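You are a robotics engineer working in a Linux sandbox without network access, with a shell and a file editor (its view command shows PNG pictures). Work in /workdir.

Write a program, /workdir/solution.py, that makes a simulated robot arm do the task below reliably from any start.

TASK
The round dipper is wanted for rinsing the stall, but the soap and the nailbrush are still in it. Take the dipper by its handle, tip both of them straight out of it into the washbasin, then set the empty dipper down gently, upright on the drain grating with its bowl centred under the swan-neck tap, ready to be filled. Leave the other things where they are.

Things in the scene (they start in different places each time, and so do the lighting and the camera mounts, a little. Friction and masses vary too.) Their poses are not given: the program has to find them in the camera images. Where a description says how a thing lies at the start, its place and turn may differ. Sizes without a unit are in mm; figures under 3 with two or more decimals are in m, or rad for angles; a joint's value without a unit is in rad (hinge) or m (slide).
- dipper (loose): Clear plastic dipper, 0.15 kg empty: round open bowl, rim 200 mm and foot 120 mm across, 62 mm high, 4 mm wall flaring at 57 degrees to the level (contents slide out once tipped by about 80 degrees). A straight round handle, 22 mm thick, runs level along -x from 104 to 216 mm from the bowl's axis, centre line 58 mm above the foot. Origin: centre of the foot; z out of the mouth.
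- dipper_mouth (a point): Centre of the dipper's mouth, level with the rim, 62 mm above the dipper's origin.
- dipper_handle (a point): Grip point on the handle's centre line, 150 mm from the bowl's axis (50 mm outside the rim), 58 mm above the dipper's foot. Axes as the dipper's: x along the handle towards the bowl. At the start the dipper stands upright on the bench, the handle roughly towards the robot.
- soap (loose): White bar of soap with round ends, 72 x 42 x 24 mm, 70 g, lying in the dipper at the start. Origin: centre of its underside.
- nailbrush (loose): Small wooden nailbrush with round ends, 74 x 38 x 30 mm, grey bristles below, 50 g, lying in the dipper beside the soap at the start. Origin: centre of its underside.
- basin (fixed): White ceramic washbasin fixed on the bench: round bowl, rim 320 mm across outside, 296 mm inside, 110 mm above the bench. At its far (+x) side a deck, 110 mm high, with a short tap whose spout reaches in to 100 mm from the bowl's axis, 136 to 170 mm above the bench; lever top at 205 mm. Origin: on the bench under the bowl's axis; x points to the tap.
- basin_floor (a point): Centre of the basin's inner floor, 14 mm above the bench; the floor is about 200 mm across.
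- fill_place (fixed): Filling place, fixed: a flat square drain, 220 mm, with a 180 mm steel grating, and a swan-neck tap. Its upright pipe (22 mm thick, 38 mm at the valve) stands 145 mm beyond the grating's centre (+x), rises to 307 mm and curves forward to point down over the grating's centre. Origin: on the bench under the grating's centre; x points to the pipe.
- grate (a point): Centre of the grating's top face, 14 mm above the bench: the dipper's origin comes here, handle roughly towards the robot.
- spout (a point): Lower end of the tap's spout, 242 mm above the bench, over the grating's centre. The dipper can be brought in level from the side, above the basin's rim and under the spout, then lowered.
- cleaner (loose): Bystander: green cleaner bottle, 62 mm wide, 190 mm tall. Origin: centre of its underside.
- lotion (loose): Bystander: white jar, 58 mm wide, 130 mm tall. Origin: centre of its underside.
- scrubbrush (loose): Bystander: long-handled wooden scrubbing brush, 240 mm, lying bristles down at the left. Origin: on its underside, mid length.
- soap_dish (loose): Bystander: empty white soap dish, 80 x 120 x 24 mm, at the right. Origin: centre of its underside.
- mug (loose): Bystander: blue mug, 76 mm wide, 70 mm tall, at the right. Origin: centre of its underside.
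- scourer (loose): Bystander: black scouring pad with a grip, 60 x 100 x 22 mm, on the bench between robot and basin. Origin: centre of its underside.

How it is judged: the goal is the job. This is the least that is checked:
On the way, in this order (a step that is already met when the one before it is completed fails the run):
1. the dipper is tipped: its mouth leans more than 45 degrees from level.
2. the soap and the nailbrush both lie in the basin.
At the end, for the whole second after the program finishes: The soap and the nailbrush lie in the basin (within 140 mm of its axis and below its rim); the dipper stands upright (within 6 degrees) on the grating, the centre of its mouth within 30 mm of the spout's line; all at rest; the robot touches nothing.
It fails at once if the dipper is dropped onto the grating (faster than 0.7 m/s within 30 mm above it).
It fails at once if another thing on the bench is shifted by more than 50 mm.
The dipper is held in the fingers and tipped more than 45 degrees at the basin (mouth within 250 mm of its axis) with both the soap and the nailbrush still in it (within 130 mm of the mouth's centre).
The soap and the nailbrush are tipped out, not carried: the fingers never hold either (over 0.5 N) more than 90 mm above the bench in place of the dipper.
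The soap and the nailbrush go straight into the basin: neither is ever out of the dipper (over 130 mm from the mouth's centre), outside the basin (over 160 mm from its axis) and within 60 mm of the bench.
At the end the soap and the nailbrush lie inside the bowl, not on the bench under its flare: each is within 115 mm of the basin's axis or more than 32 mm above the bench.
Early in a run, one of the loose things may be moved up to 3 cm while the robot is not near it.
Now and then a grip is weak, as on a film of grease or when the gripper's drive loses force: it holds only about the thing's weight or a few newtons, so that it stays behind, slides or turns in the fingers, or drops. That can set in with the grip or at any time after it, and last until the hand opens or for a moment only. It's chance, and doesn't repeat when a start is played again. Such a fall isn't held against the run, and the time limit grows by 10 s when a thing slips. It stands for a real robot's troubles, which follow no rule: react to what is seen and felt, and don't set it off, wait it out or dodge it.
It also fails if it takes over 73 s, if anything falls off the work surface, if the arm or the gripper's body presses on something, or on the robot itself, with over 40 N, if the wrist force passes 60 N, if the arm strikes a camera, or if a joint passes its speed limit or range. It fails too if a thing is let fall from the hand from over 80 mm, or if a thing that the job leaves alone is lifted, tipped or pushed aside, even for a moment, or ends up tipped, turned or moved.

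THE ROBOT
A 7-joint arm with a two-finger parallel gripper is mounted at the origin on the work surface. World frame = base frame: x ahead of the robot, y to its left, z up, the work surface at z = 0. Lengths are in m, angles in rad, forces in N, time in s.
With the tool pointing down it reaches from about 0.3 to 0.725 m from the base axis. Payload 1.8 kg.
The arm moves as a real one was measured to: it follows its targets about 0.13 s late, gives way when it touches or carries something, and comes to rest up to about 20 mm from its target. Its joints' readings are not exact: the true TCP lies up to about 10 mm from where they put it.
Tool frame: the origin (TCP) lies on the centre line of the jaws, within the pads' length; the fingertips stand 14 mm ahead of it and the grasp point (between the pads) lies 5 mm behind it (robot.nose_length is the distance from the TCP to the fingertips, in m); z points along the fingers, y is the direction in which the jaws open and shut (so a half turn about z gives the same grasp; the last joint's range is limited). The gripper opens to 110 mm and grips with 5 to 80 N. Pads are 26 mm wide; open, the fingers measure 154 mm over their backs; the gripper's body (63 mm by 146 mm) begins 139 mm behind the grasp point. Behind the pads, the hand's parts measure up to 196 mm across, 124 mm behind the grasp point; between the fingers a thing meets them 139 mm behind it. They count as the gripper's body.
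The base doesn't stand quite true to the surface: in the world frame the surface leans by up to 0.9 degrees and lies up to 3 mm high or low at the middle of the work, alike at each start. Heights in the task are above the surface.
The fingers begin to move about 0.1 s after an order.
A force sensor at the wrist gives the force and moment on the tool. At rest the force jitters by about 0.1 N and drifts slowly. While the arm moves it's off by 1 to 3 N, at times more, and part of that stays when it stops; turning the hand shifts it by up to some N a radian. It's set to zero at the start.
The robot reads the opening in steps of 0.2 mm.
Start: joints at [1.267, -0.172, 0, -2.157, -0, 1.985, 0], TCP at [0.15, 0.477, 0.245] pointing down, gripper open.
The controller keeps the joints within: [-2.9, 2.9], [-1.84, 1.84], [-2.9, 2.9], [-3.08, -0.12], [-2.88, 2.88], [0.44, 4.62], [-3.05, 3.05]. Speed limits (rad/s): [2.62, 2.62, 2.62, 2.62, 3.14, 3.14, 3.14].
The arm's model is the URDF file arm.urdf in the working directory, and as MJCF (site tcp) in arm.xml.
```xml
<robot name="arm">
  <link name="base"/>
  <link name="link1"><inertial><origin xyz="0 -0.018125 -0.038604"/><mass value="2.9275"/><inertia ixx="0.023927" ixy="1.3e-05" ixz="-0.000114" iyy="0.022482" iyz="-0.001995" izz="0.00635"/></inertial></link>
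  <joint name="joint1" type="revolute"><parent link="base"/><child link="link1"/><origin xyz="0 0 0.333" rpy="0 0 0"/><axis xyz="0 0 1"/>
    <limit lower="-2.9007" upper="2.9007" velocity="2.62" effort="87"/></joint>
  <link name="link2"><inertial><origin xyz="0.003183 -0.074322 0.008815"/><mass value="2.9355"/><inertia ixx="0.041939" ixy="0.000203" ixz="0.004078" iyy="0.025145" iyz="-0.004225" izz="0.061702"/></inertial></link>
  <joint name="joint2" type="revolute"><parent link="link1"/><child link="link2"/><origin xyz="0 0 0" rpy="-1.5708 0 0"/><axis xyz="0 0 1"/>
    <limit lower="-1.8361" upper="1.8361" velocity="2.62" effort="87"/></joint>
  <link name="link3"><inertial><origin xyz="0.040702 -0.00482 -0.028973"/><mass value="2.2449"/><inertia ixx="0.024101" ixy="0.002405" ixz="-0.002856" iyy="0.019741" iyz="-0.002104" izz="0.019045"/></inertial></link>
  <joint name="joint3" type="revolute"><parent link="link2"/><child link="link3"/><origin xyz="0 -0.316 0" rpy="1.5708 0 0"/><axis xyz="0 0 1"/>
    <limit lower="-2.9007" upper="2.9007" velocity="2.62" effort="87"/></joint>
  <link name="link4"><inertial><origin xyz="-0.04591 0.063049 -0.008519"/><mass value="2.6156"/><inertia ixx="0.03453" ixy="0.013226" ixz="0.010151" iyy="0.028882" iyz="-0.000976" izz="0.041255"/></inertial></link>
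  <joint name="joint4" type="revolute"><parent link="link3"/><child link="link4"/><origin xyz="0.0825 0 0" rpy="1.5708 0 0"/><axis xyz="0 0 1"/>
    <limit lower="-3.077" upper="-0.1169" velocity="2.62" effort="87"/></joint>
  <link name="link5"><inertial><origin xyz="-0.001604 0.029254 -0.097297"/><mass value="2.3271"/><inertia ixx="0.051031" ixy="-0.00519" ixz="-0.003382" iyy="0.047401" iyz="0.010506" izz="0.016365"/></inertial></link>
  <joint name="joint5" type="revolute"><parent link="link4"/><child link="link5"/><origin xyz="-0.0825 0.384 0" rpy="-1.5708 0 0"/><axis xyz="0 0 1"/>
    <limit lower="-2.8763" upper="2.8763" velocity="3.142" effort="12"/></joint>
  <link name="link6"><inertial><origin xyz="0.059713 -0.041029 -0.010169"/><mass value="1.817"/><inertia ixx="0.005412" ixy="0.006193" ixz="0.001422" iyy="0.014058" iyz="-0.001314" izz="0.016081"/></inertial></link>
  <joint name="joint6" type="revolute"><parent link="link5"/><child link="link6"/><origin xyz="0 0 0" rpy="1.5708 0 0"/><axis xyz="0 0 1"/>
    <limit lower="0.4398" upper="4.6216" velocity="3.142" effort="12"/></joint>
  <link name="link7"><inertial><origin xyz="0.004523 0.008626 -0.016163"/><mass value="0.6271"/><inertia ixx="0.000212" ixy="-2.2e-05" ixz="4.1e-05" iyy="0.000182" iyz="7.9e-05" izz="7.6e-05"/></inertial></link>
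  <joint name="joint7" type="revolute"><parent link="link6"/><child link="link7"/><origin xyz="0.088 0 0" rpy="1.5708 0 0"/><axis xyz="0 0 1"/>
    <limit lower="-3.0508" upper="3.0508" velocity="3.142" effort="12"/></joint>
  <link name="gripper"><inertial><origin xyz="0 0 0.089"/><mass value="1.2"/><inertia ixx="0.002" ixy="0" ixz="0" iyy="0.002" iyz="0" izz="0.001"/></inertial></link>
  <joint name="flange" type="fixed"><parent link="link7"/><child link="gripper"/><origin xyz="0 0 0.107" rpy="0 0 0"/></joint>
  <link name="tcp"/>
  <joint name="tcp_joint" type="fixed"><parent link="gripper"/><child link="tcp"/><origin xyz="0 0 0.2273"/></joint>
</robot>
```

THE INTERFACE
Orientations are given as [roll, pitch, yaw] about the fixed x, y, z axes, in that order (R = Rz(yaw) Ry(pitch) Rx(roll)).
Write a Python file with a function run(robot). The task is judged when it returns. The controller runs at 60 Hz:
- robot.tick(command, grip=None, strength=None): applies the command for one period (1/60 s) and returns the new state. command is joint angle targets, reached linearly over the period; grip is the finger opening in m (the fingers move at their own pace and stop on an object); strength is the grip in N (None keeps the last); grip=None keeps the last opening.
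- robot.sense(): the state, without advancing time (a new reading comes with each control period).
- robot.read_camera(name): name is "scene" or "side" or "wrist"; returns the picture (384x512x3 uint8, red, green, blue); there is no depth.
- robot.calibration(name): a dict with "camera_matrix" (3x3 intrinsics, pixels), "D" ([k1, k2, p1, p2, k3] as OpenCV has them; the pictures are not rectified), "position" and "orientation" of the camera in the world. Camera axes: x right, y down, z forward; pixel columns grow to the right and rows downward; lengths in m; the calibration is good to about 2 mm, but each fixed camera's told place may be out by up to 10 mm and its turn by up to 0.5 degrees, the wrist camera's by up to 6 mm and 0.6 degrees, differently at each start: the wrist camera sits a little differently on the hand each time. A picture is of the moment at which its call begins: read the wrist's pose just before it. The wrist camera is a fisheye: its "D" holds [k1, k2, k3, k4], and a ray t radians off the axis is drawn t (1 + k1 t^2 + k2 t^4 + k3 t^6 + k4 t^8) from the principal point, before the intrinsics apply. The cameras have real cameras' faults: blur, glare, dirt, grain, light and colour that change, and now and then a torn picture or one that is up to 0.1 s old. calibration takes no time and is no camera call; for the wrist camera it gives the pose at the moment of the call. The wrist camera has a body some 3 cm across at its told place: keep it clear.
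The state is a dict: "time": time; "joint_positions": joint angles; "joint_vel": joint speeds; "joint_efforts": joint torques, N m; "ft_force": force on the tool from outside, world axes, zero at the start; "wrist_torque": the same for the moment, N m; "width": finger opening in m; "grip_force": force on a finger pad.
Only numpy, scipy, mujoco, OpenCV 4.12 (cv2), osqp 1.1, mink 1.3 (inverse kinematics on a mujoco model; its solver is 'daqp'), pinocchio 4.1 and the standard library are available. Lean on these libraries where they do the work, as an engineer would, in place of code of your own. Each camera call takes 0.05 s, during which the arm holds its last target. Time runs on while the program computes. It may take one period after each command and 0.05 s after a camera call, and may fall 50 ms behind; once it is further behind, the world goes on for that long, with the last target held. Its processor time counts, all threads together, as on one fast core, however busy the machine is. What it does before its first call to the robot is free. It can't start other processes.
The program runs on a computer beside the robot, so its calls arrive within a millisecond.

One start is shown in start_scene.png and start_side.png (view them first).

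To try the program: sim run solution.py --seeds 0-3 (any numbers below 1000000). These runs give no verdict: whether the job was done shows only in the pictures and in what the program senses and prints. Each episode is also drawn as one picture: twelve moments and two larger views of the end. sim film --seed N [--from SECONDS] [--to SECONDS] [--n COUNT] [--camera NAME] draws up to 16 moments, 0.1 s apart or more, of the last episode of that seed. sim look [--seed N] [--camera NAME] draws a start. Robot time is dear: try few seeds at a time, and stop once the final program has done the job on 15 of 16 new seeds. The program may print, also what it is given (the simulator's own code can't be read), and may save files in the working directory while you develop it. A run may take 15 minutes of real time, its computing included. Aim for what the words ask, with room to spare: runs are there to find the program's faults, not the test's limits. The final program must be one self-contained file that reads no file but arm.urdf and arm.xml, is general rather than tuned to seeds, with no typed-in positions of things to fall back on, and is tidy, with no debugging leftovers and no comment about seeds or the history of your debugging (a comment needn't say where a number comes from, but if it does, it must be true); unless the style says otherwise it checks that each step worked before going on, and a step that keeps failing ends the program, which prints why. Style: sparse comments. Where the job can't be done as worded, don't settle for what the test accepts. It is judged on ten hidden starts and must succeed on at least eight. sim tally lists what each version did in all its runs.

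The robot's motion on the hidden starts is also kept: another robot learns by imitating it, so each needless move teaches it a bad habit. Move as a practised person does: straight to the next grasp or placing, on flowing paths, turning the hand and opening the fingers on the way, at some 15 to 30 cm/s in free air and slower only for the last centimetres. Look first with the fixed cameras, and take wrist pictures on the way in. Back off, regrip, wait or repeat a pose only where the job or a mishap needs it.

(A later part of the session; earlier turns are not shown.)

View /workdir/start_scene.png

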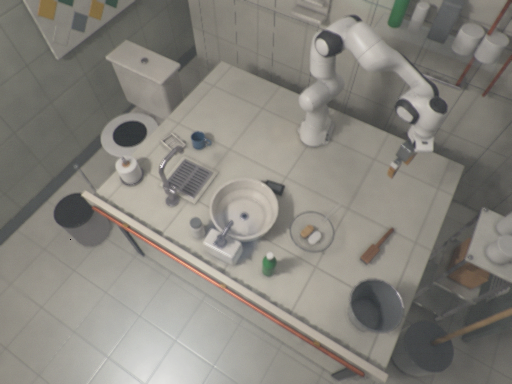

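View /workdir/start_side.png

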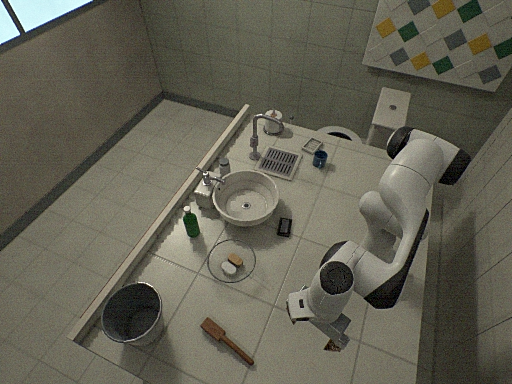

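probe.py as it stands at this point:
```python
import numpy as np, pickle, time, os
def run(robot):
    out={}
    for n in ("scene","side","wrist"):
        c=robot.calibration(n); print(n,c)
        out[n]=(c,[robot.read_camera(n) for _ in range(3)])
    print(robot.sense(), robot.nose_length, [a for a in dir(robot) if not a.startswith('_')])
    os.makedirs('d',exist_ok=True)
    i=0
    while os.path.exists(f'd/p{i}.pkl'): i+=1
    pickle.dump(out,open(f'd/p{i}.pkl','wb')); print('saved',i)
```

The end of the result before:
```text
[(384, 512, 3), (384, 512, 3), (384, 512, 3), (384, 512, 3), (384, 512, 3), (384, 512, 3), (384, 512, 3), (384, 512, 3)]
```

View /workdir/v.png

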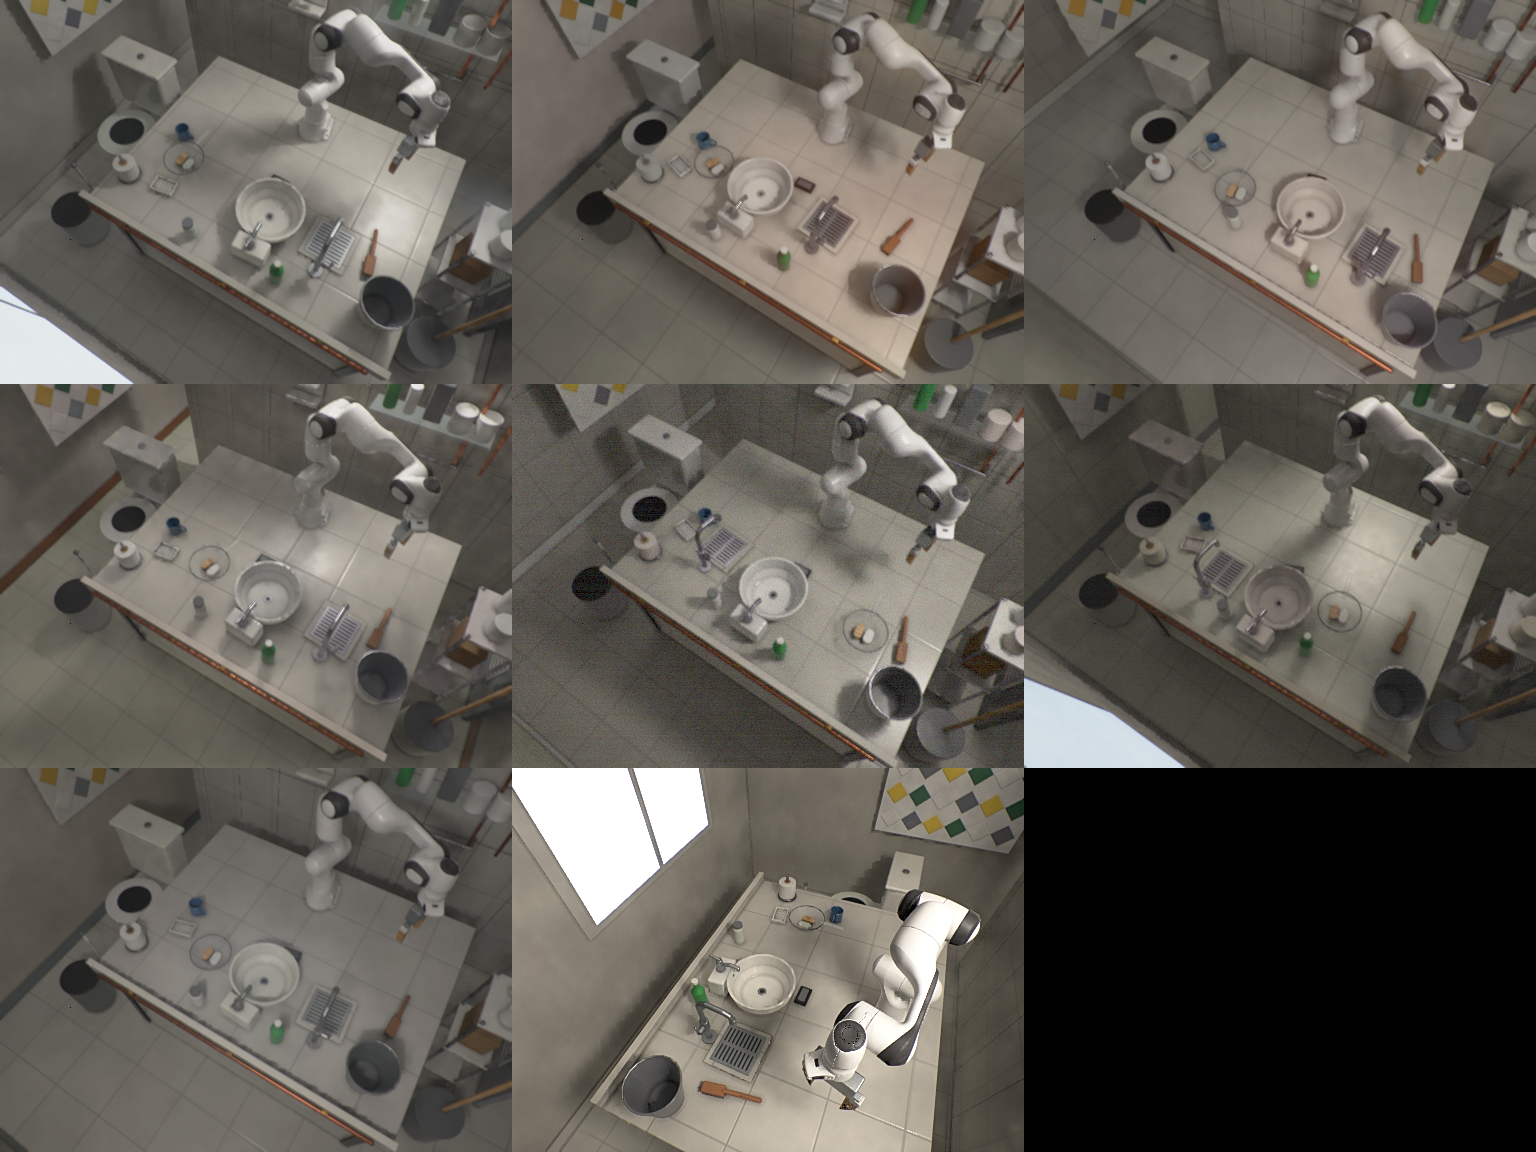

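```bash
cd /workdir; cat > probe.py <<'E'
import numpy as np, pickle, time, os
def run(robot):
    out={}
    for n in ("scene","side"):
        c=robot.calibration(n)
        out[n]=(c,[robot.read_camera(n) for _ in range(3)])
    key=int(abs(out['scene'][0]['position'][0])*1e7)%100000
    pickle.dump(out,open(f'd/k{key}.pkl','wb')); print('saved',key)
E
sim run probe.py --seeds 1-23 > log; python - <<'E'
import re,os
t=open('log').read()
for s,k in re.findall(r'seed (\d+):.*?saved (\d+)',t,re.S): os.rename(f'd/k{k}.pkl',f'd/p{s}.pkl')
E
ls d
cat > viz.py <<'E'
import pickle,cv2,numpy as np
from scipy.spatial.transform import Rotation as Ro
def proj(c,P):
    R=Ro.from_euler('xyz',c['orientation']).as_matrix()
    p=(P-c['position'])@R
    x,y=p[...,0]/p[...,2],p[...,1]/p[...,2]
    k1,k2,p1,p2,k3=c['D']; r=x*x+y*y; f=1+r*(k1+r*(k2+r*k3))
    u=x*f+2*p1*x*y+p2*(r+2*x*x); v=y*f+p1*(r+2*y*y)+2*p2*x*y
    K=c['camera_matrix']; return np.stack([K[0,0]*u+K[0,2],K[1,1]*v+K[1,2]],-1)
def ortho(c,im,z,res=0.002):
    X,Y=np.meshgrid(np.arange(0.95,0.15,-res),np.arange(0.75,-0.75,-res),indexing='ij')
    uv=proj(c,np.stack([X,Y,X*0+z],-1)).astype(np.float32)
    return cv2.remap(im,uv[...,0],uv[...,1],cv2.INTER_CUBIC)
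if __name__=='__main__':
  for b in (0,8,16):
    rows=[]
    for s in range(b,b+8):
        o=pickle.load(open(f'd/p{s}.pkl','rb'))
        r=np.hstack([ortho(o[n][0],np.median(o[n][1],0).astype(np.uint8),0.06,0.003) for n in ('scene','side')])[:,:,::-1].copy()
        cv2.putText(r,str(s),(5,20),0,0.7,(0,0,255),2); rows.append(r)
    cv2.imwrite(f'v{b}.png',np.hstack([np.vstack(rows[:4]),np.vstack(rows[4:])]))
E
python viz.py
```

View /workdir/v0.png

View /workdir/v8.png

View /workdir/v16.png

```text
p0.pkl
p1.pkl
p10.pkl
p11.pkl
p12.pkl
p13.pkl
p14.pkl
p15.pkl
p16.pkl
p17.pkl
p18.pkl
p19.pkl
p2.pkl
p20.pkl
p21.pkl
p22.pkl
p23.pkl
p3.pkl
p4.pkl
p5.pkl
p6.pkl
p7.pkl
p8.pkl
p9.pkl
```

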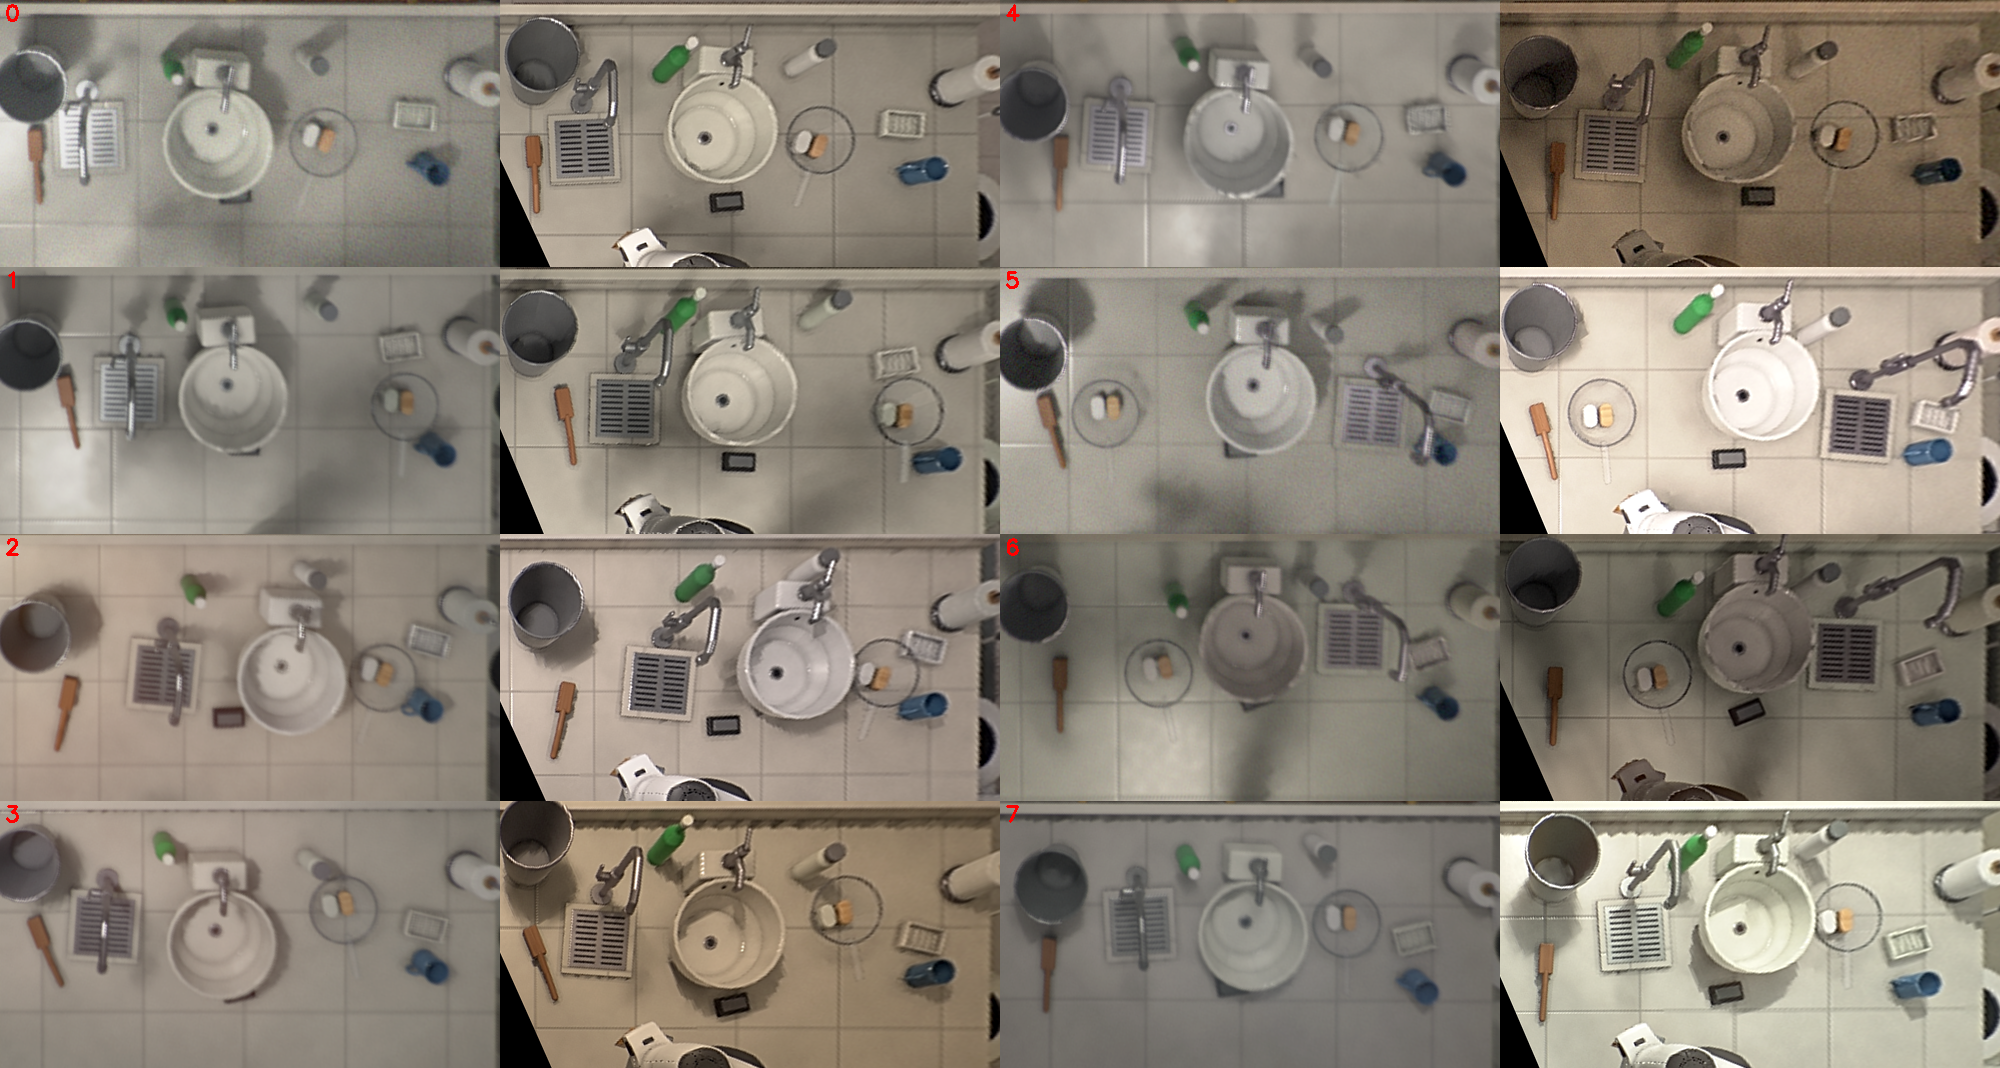

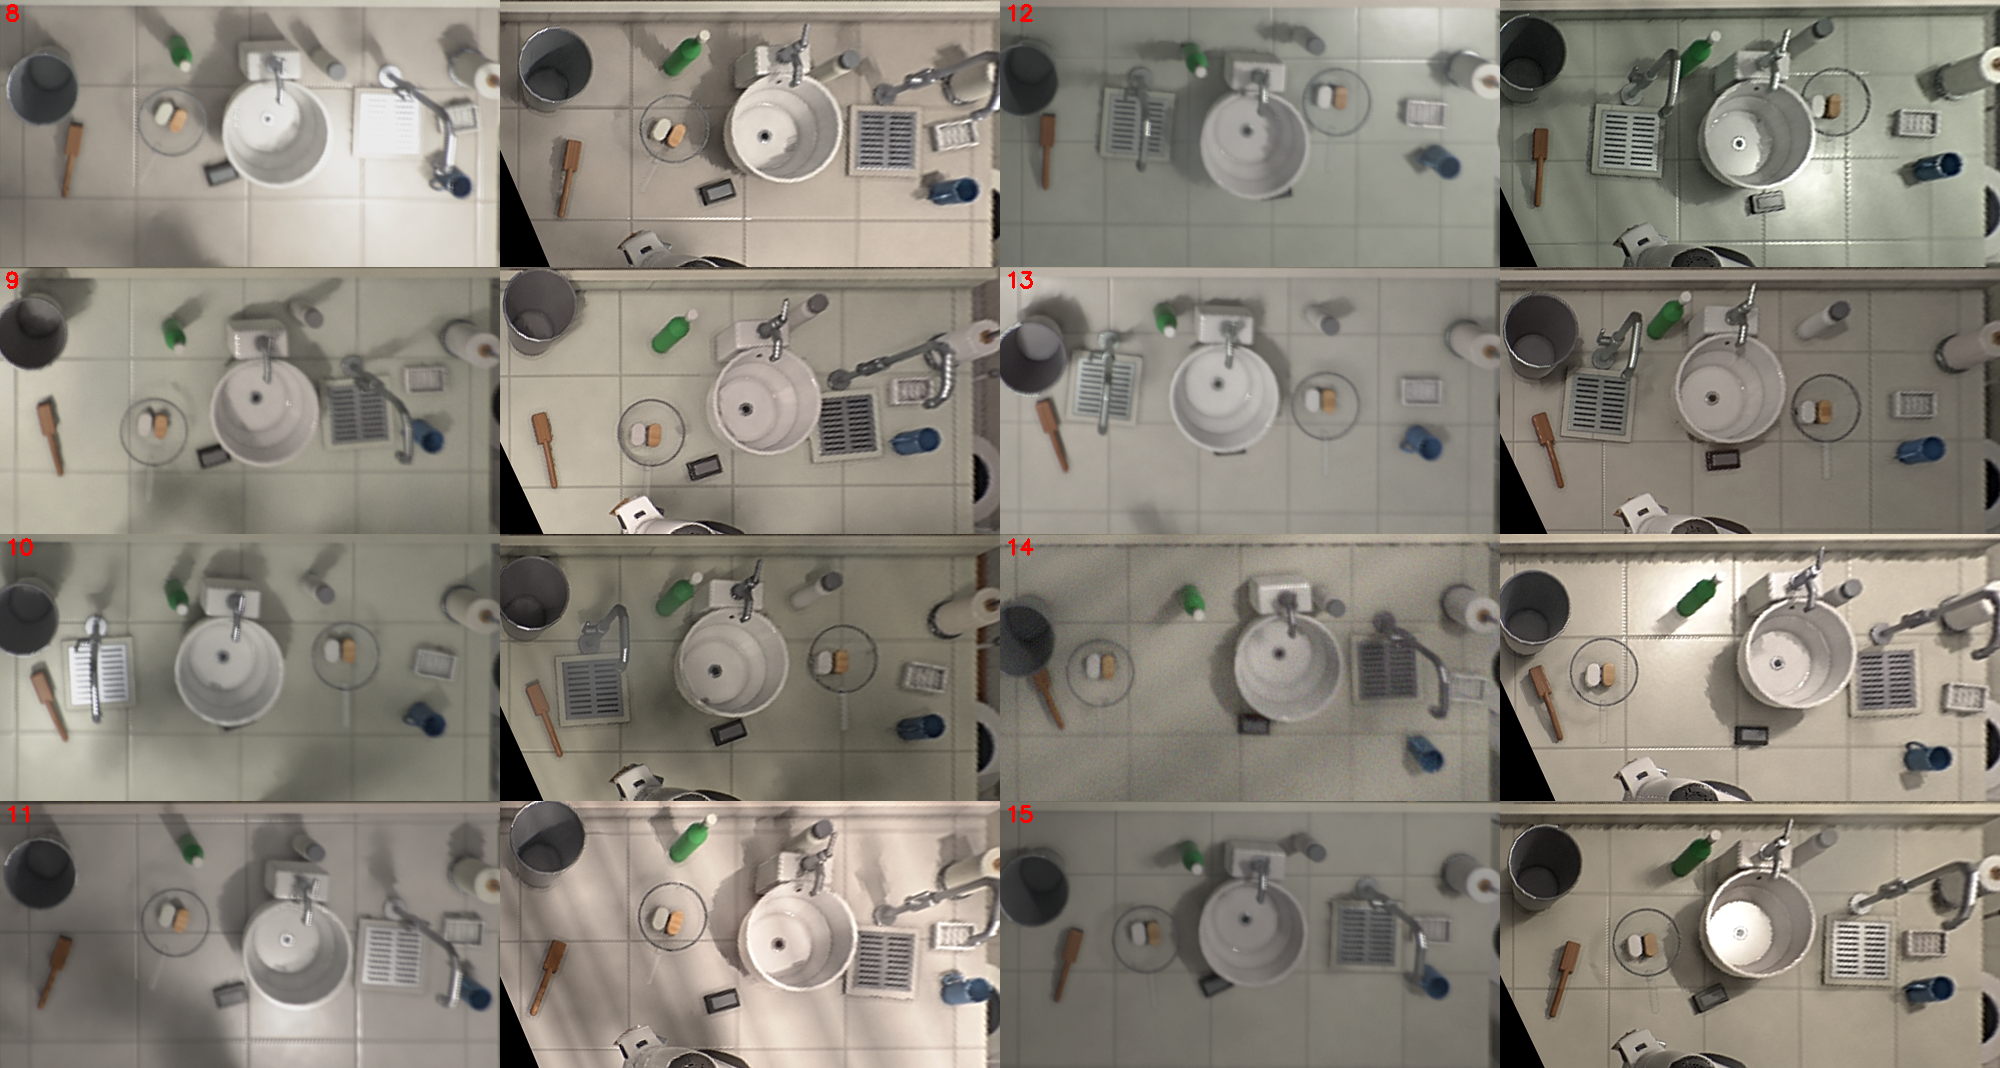

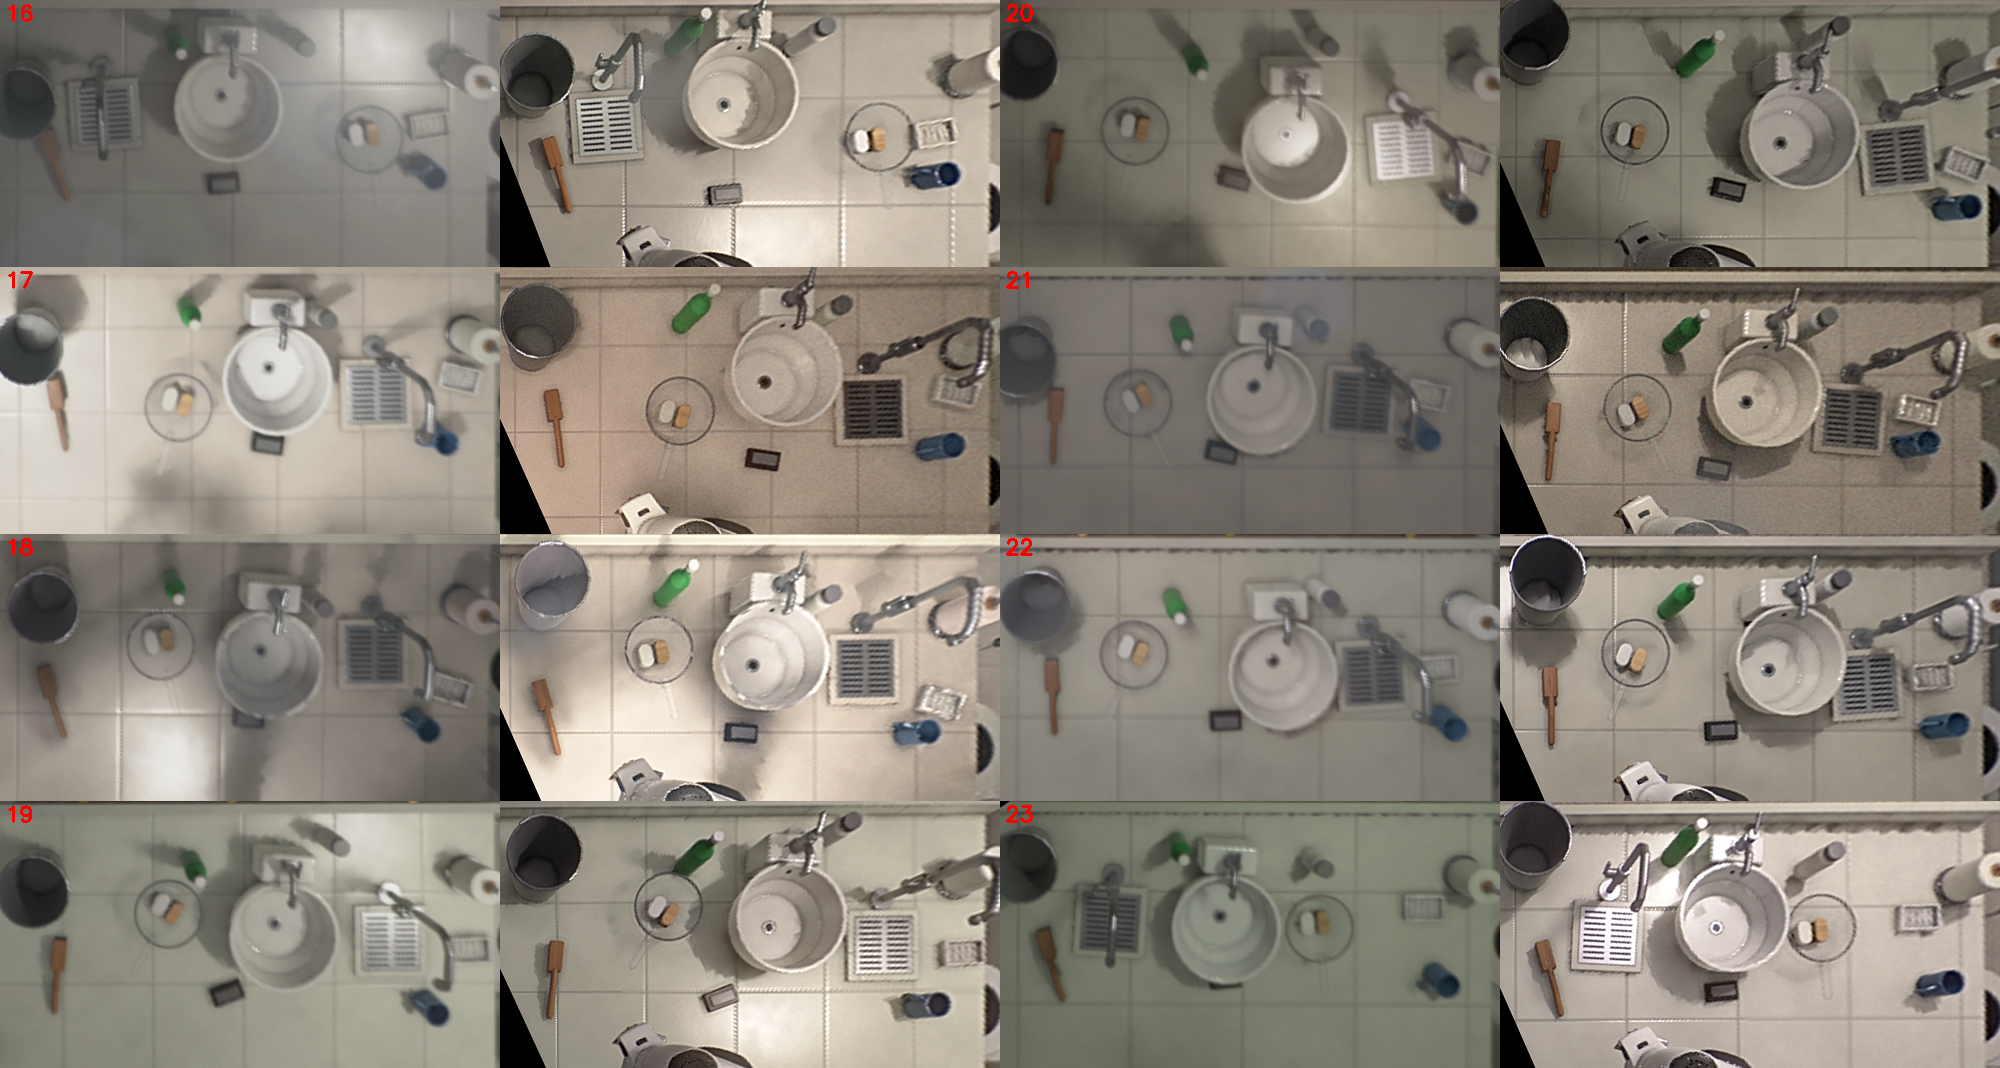

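```bash
cd /workdir; cat > per.py <<'E'
import pickle,cv2,numpy as np,time
from viz import proj
RES=0.004
XS=np.arange(0.15,0.95,RES); YS=np.arange(-0.75,0.75,RES)
def plan(c,g,z):
    X,Y=np.meshgrid(XS,YS,indexing='ij')
    uv=proj(c,np.stack([X,Y,X*0+z],-1)).astype(np.float32)
    return cv2.remap(g,uv[...,0],uv[...,1],cv2.INTER_LINEAR,borderMode=cv2.BORDER_REPLICATE)
def ringscore(g,r,sign,sig=1.0,sat=0.02):
    g=cv2.GaussianBlur(g,(0,0),sig)
    a=cv2.Sobel(g,-1,0,2,scale=.25);b=cv2.Sobel(g,-1,2,0,scale=.25);c=cv2.Sobel(g,-1,1,1,scale=.25)
    a,b,c=a*sign,b*sign,c*sign
    d=np.sqrt((a-b)**2+4*c*c)+1e-9; tr=a+b
    w=np.where(tr>0,d/(d+sat),0)
    u,v=(w*(a-b)/d).astype(np.float32),(w*2*c/d).astype(np.float32)
    n=int(r/RES)+3; i,j=np.mgrid[-n:n+1,-n:n+1]; th=np.arctan2(i,j)*-1+np.pi/2
    k=np.exp(-.5*((np.hypot(i,j)-r/RES)/0.7)**2);k/=k.sum()
    return cv2.filter2D(u,-1,k*np.cos(2*th),borderType=0)+cv2.filter2D(v,-1,k*np.sin(2*th),borderType=0)
def peaks(s):
    s=s.copy();o=[]
    for _ in range(2):
        i,j=np.unravel_index(s.argmax(),s.shape);o.append((XS[i],YS[j],s[i,j]));s[max(0,i-12):i+12,max(0,j-12):j+12]=-1
    return '%.3f %.3f %.2f (%.2f)'%(*o[0],o[1][2])
if __name__=='__main__':
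  for s in range(24):
    o=pickle.load(open(f'd/p{s}.pkl','rb'));t=''
    for z,r,sg in((.062,.100,1),(.11,.154,-1)):
      for n in o:
        g=np.log(np.median(o[n][1],0).mean(2)+8).astype(np.float32)
        t+=' | '+peaks(ringscore(plan(o[n][0],g,z),r,sg))
    print(s,t)
E
python per.py
python - <<'E'
import pickle,cv2,numpy as np
from viz import *
r=[]
for s in (0,7,13,15):
    o=pickle.load(open(f'd/p{s}.pkl','rb'))
    r.append(ortho(o['side'][0],np.mean(o['side'][1],0).astype(np.uint8),0.014,0.001)[100:600,:,::-1])
cv2.imwrite('v.png',np.vstack(r))
E
```

View /workdir/v.png

```text
Traceback (most recent call last):
  File "/workdir/per.py", line 30, in <module>
    t+=' | '+peaks(ringscore(plan(o[n][0],g,z),r,sg))
                             ~~~~^^^^^^^^^^^^^
  File "/workdir/per.py", line 7, in plan
    uv=proj(c,np.stack([X,Y,X*0+z],-1)).astype(np.float32)
       ~~~~^^^^^^^^^^^^^^^^^^^^^^^^^^^^
  File "/workdir/viz.py", line 7, in proj
    k1,k2,p1,p2,k3=c['D']; r=x*x+y*y; f=1+r*(k1+r*(k2+r*k3))
    ^^^^^^^^^^^^^^
ValueError: not enough values to unpack (expected 5, got 4)
```

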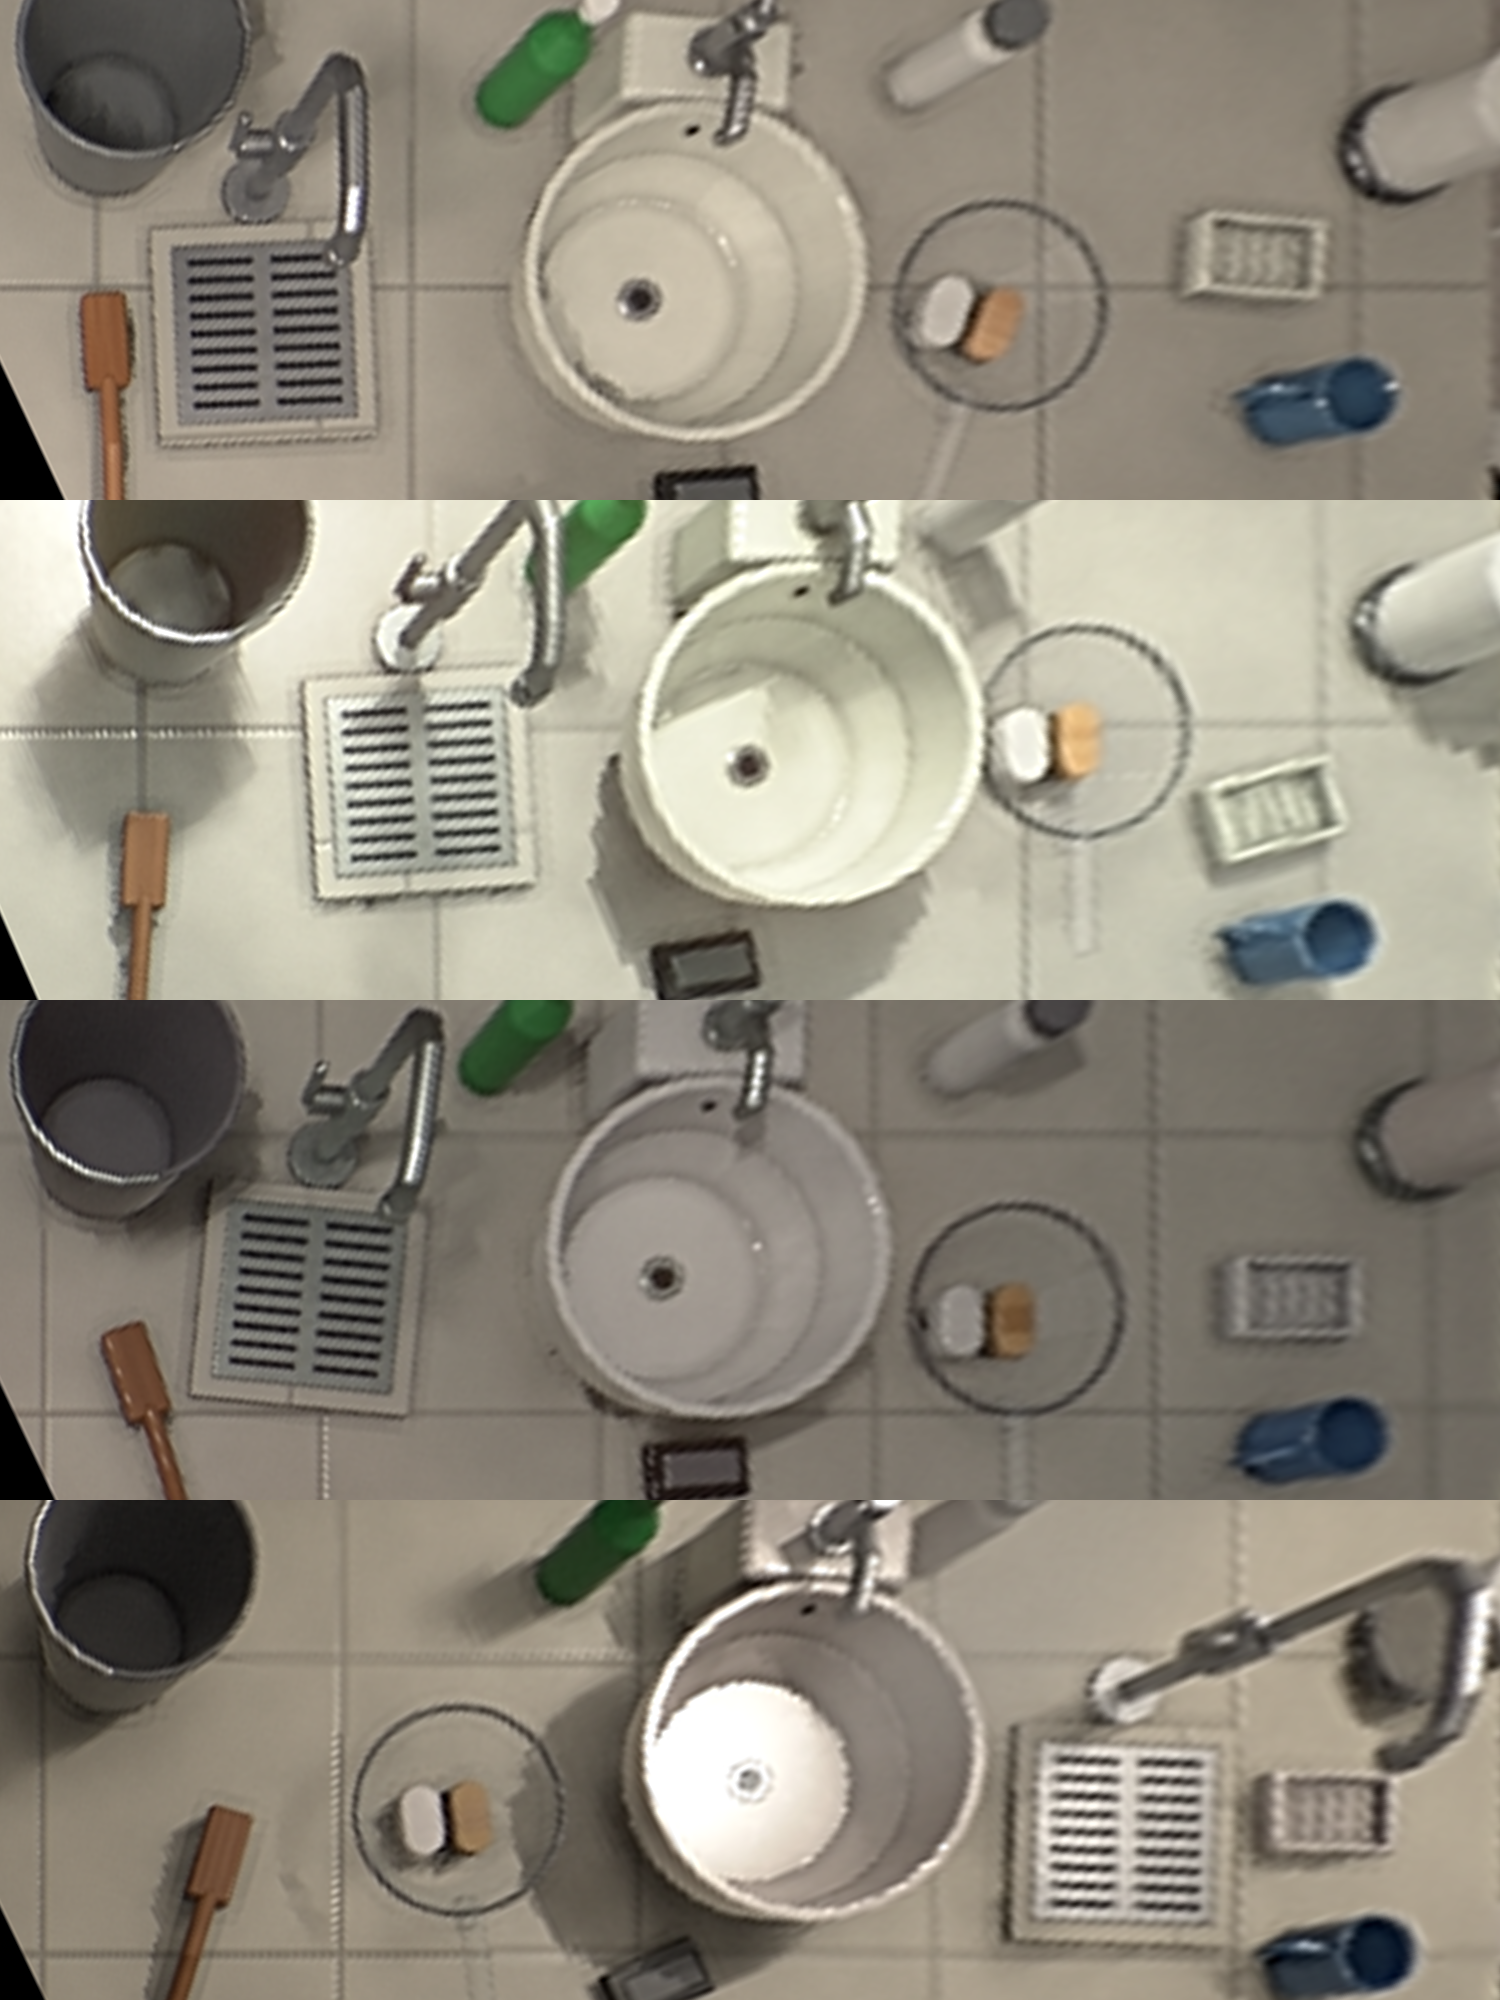

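```bash
cd /workdir; sed -i "s/for n in o:/for n in ('scene','side'):/" per.py; python per.py
cat > per2.py <<'E'
from per import *
import per
def tmpl(yaw,res):
    n=int(0.095/res); i,j=np.mgrid[-n:n+1,-n:n+1]*res
    x=i*np.cos(yaw)+j*np.sin(yaw); y=-i*np.sin(yaw)+j*np.cos(yaw)
    m=np.clip((.081-abs(x))/res+.5,0,1)*np.clip((.032-abs(abs(y)-.043))/res+.5,0,1)
    return (-m*np.cos(2*np.pi*x/.018)).astype(np.float32)
def patch(c,g,z,cx,cy,xs,ys,yaw=0):
    X,Y=np.meshgrid(xs,ys,indexing='ij')
    P=np.stack([cx+X*np.cos(yaw)-Y*np.sin(yaw),cy+X*np.sin(yaw)+Y*np.cos(yaw),X*0+z],-1)
    uv=proj(c,P).astype(np.float32)
    return cv2.remap(g,uv[...,0],uv[...,1],cv2.INTER_CUBIC,borderMode=cv2.BORDER_REPLICATE)
rows=[]
for s in range(24):
    o=pickle.load(open(f'd/p{s}.pkl','rb'));t='';r=[]
    for n in ('scene','side'):
        g=np.log(np.mean(o[n][1],0).mean(2)+8).astype(np.float32)
        p=plan(o[n][0],g,.014); h=p-cv2.GaussianBlur(p,(0,0),1.5)
        h=h/np.sqrt(cv2.GaussianBlur(h*h,(0,0),3)+.01**2)
        ys=np.radians(np.arange(-15,16,3))
        S=np.array([cv2.filter2D(h,-1,tmpl(y,RES)/abs(tmpl(y,RES)).sum()) for y in ys])
        k=np.unravel_index(S.argmax(),S.shape)[0]
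        t+=' | '+peaks(S.max(0))+' %d'%np.degrees(ys[k])
        sc=ringscore(plan(o[n][0],g,.062),.1,1); i,j=np.unravel_index(sc.argmax(),sc.shape)
        q=patch(o[n][0],g,.06,XS[i],YS[j],np.arange(.12,-.26,-.002),np.arange(.15,-.15,-.002))
        r.append(np.clip((q-cv2.GaussianBlur(q,(0,0),10))*900+128,0,255))
    rows.append(np.hstack(r))
    print(s,t)
cv2.imwrite('v.png',np.vstack([np.hstack(rows[i:i+6]) for i in range(0,24,6)]))
E
python per2.py
```

View /workdir/v.png

```text
0  | 0.526 -0.218 0.54 (0.36) | 0.530 -0.210 0.64 (0.63) | 0.546 0.106 0.60 (0.16) | 0.550 0.114 0.52 (0.29)
1  | 0.534 -0.462 0.46 (0.35) | 0.518 -0.470 0.66 (0.62) | 0.578 0.062 0.54 (0.18) | 0.562 0.058 0.56 (0.25)
2  | 0.518 -0.398 0.50 (0.32) | 0.754 0.614 0.59 (0.56) | 0.534 -0.106 0.49 (0.22) | 0.546 -0.110 0.57 (0.29)
3  | 0.626 -0.282 0.53 (0.34) | 0.622 -0.290 0.63 (0.40) | 0.542 0.098 0.56 (0.28) | 0.538 0.094 0.67 (0.25)
4  | 0.542 -0.294 0.55 (0.40) | 0.546 -0.282 0.65 (0.51) | 0.546 0.050 0.52 (0.16) | 0.550 0.058 0.42 (0.25)
5  | 0.514 0.434 0.59 (0.37) | 0.514 0.446 0.68 (0.54) | 0.578 -0.018 0.61 (0.18) | 0.578 -0.006 0.53 (0.23)
6  | 0.534 0.274 0.63 (0.38) | 0.530 0.278 0.70 (0.57) | 0.630 0.006 0.46 (0.19) | 0.622 0.006 0.41 (0.26)
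7  | 0.582 -0.290 0.52 (0.48) | 0.802 0.562 0.68 (0.63) | 0.570 0.006 0.58 (0.17) | 0.582 0.006 0.66 (0.25)
8  | 0.586 0.238 0.43 (0.36) | 0.754 0.582 0.62 (0.46) | 0.574 -0.066 0.54 (0.17) | 0.554 -0.074 0.66 (0.27)
9  | 0.458 0.290 0.57 (0.35) | 0.454 0.298 0.62 (0.52) | 0.538 -0.026 0.50 (0.18) | 0.538 -0.014 0.38 (0.19)
10  | 0.586 -0.286 0.53 (0.36) | 0.574 -0.274 0.62 (0.47) | 0.562 0.074 0.58 (0.17) | 0.550 0.082 0.53 (0.26)
11  | 0.586 0.226 0.61 (0.38) | 0.602 0.234 0.71 (0.57) | 0.514 -0.122 0.58 (0.23) | 0.530 -0.114 0.60 (0.22)
12  | 0.646 -0.258 0.55 (0.35) | 0.646 -0.254 0.63 (0.58) | 0.542 -0.002 0.50 (0.16) | 0.534 0.006 0.70 (0.25)
13  | 0.534 -0.226 0.56 (0.34) | 0.526 -0.226 0.71 (0.64) | 0.582 0.090 0.55 (0.17) | 0.570 0.090 0.61 (0.23)
14  | 0.534 0.450 0.56 (0.34) | 0.538 0.438 0.67 (0.62) | 0.574 -0.102 0.55 (0.20) | 0.578 -0.114 0.68 (0.25)
15  | 0.538 0.314 0.53 (0.39) | 0.766 0.614 0.71 (0.64) | 0.578 0.002 0.52 (0.18) | 0.570 0.002 0.65 (0.24)
16  | 0.534 -0.354 0.37 (0.29) | 0.538 -0.386 0.65 (0.57) | 0.650 0.078 0.49 (0.16) | 0.650 0.054 0.67 (0.22)
17  | 0.530 0.214 0.59 (0.35) | 0.518 0.210 0.72 (0.55) | 0.630 -0.066 0.57 (0.15) | 0.618 -0.070 0.57 (0.21)
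18  | 0.618 0.270 0.60 (0.33) | 0.602 0.274 0.59 (0.46) | 0.582 -0.042 0.45 (0.19) | 0.566 -0.034 0.40 (0.23)
19  | 0.614 0.246 0.64 (0.43) | 0.634 0.246 0.68 (0.58) | 0.566 -0.086 0.54 (0.20) | 0.586 -0.086 0.64 (0.27)
20  | 0.558 0.346 0.62 (0.38) | 0.558 0.346 0.71 (0.44) | 0.526 -0.122 0.58 (0.24) | 0.534 -0.122 0.63 (0.24)
21  | 0.542 0.338 0.52 (0.33) | 0.530 0.338 0.61 (0.48) | 0.578 -0.018 0.55 (0.16) | 0.558 -0.014 0.56 (0.24)
22  | 0.590 0.350 0.59 (0.31) | 0.594 0.346 0.72 (0.59) | 0.554 -0.082 0.54 (0.18) | 0.558 -0.086 0.60 (0.25)
23  | 0.570 -0.206 0.57 (0.37) | 0.570 -0.210 0.62 (0.57) | 0.590 0.082 0.60 (0.20) | 0.586 0.078 0.65 (0.25)
0  | 0.514 0.486 0.82 (0.52) 3 | 0.502 0.486 1.00 (0.87) 3
1  | 0.554 0.362 0.89 (0.65) 0 | 0.558 0.358 0.99 (0.68) 0
2  | 0.502 0.254 0.78 (0.51) -6 | 0.498 0.254 0.96 (0.78) -6
3  | 0.534 0.438 0.89 (0.63) -3 | 0.550 0.438 1.07 (0.70) -3
4  | 0.522 0.394 0.91 (0.60) -3 | 0.546 0.402 0.98 (0.67) -3
5  | 0.466 -0.386 0.98 (0.76) -6 | 0.486 -0.374 0.98 (0.71) -6
6  | 0.598 -0.330 0.94 (0.65) -3 | 0.590 -0.330 0.96 (0.75) -3
7  | 0.558 0.326 0.93 (0.65) 3 | 0.570 0.326 1.00 (0.74) 3
8  | 0.558 -0.446 0.45 (0.41) -3 | 0.542 -0.454 1.00 (0.62) 0
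9  | 0.490 -0.350 0.84 (0.64) 6 | 0.470 -0.330 0.89 (0.71) 6
10  | 0.510 0.454 0.74 (0.56) 3 | 0.498 0.458 1.02 (0.78) 3
11  | 0.462 -0.454 0.99 (0.69) -3 | 0.482 -0.446 1.04 (0.69) -3
12  | 0.554 0.334 0.82 (0.55) -6 | 0.562 0.346 1.00 (0.86) -3
13  | 0.566 0.438 1.02 (0.68) -6 | 0.554 0.438 1.11 (0.72) -6
14  | 0.522 -0.438 0.84 (0.60) 3 | 0.526 -0.454 1.07 (0.68) 3
15  | 0.506 -0.370 0.89 (0.61) -3 | 0.518 -0.374 0.97 (0.73) -3
16  | 0.586 0.442 0.92 (0.59) 3 | 0.606 0.422 0.95 (0.71) 3
17  | 0.530 -0.402 0.93 (0.74) 0 | 0.538 -0.414 0.97 (0.57) 0
18  | 0.570 -0.394 0.97 (0.66) 0 | 0.562 -0.390 1.03 (0.61) 0
19  | 0.490 -0.446 1.00 (0.71) 0 | 0.550 -0.446 1.02 (0.77) 0
20  | 0.482 -0.490 0.86 (0.62) 6 | 0.494 -0.490 1.07 (0.66) 6
21  | 0.522 -0.358 0.90 (0.62) -6 | 0.490 -0.346 0.93 (0.71) -3
22  | 0.506 -0.394 0.92 (0.66) 3 | 0.514 -0.398 1.01 (0.69) 3
23  | 0.566 0.414 0.89 (0.70) -3 | 0.562 0.414 1.07 (0.75) -3
[ WARN:0@2.689] global loadsave.cpp:1063 imwrite_ Unsupported depth image for selected encoder is fallbacked to CV_8U.
```

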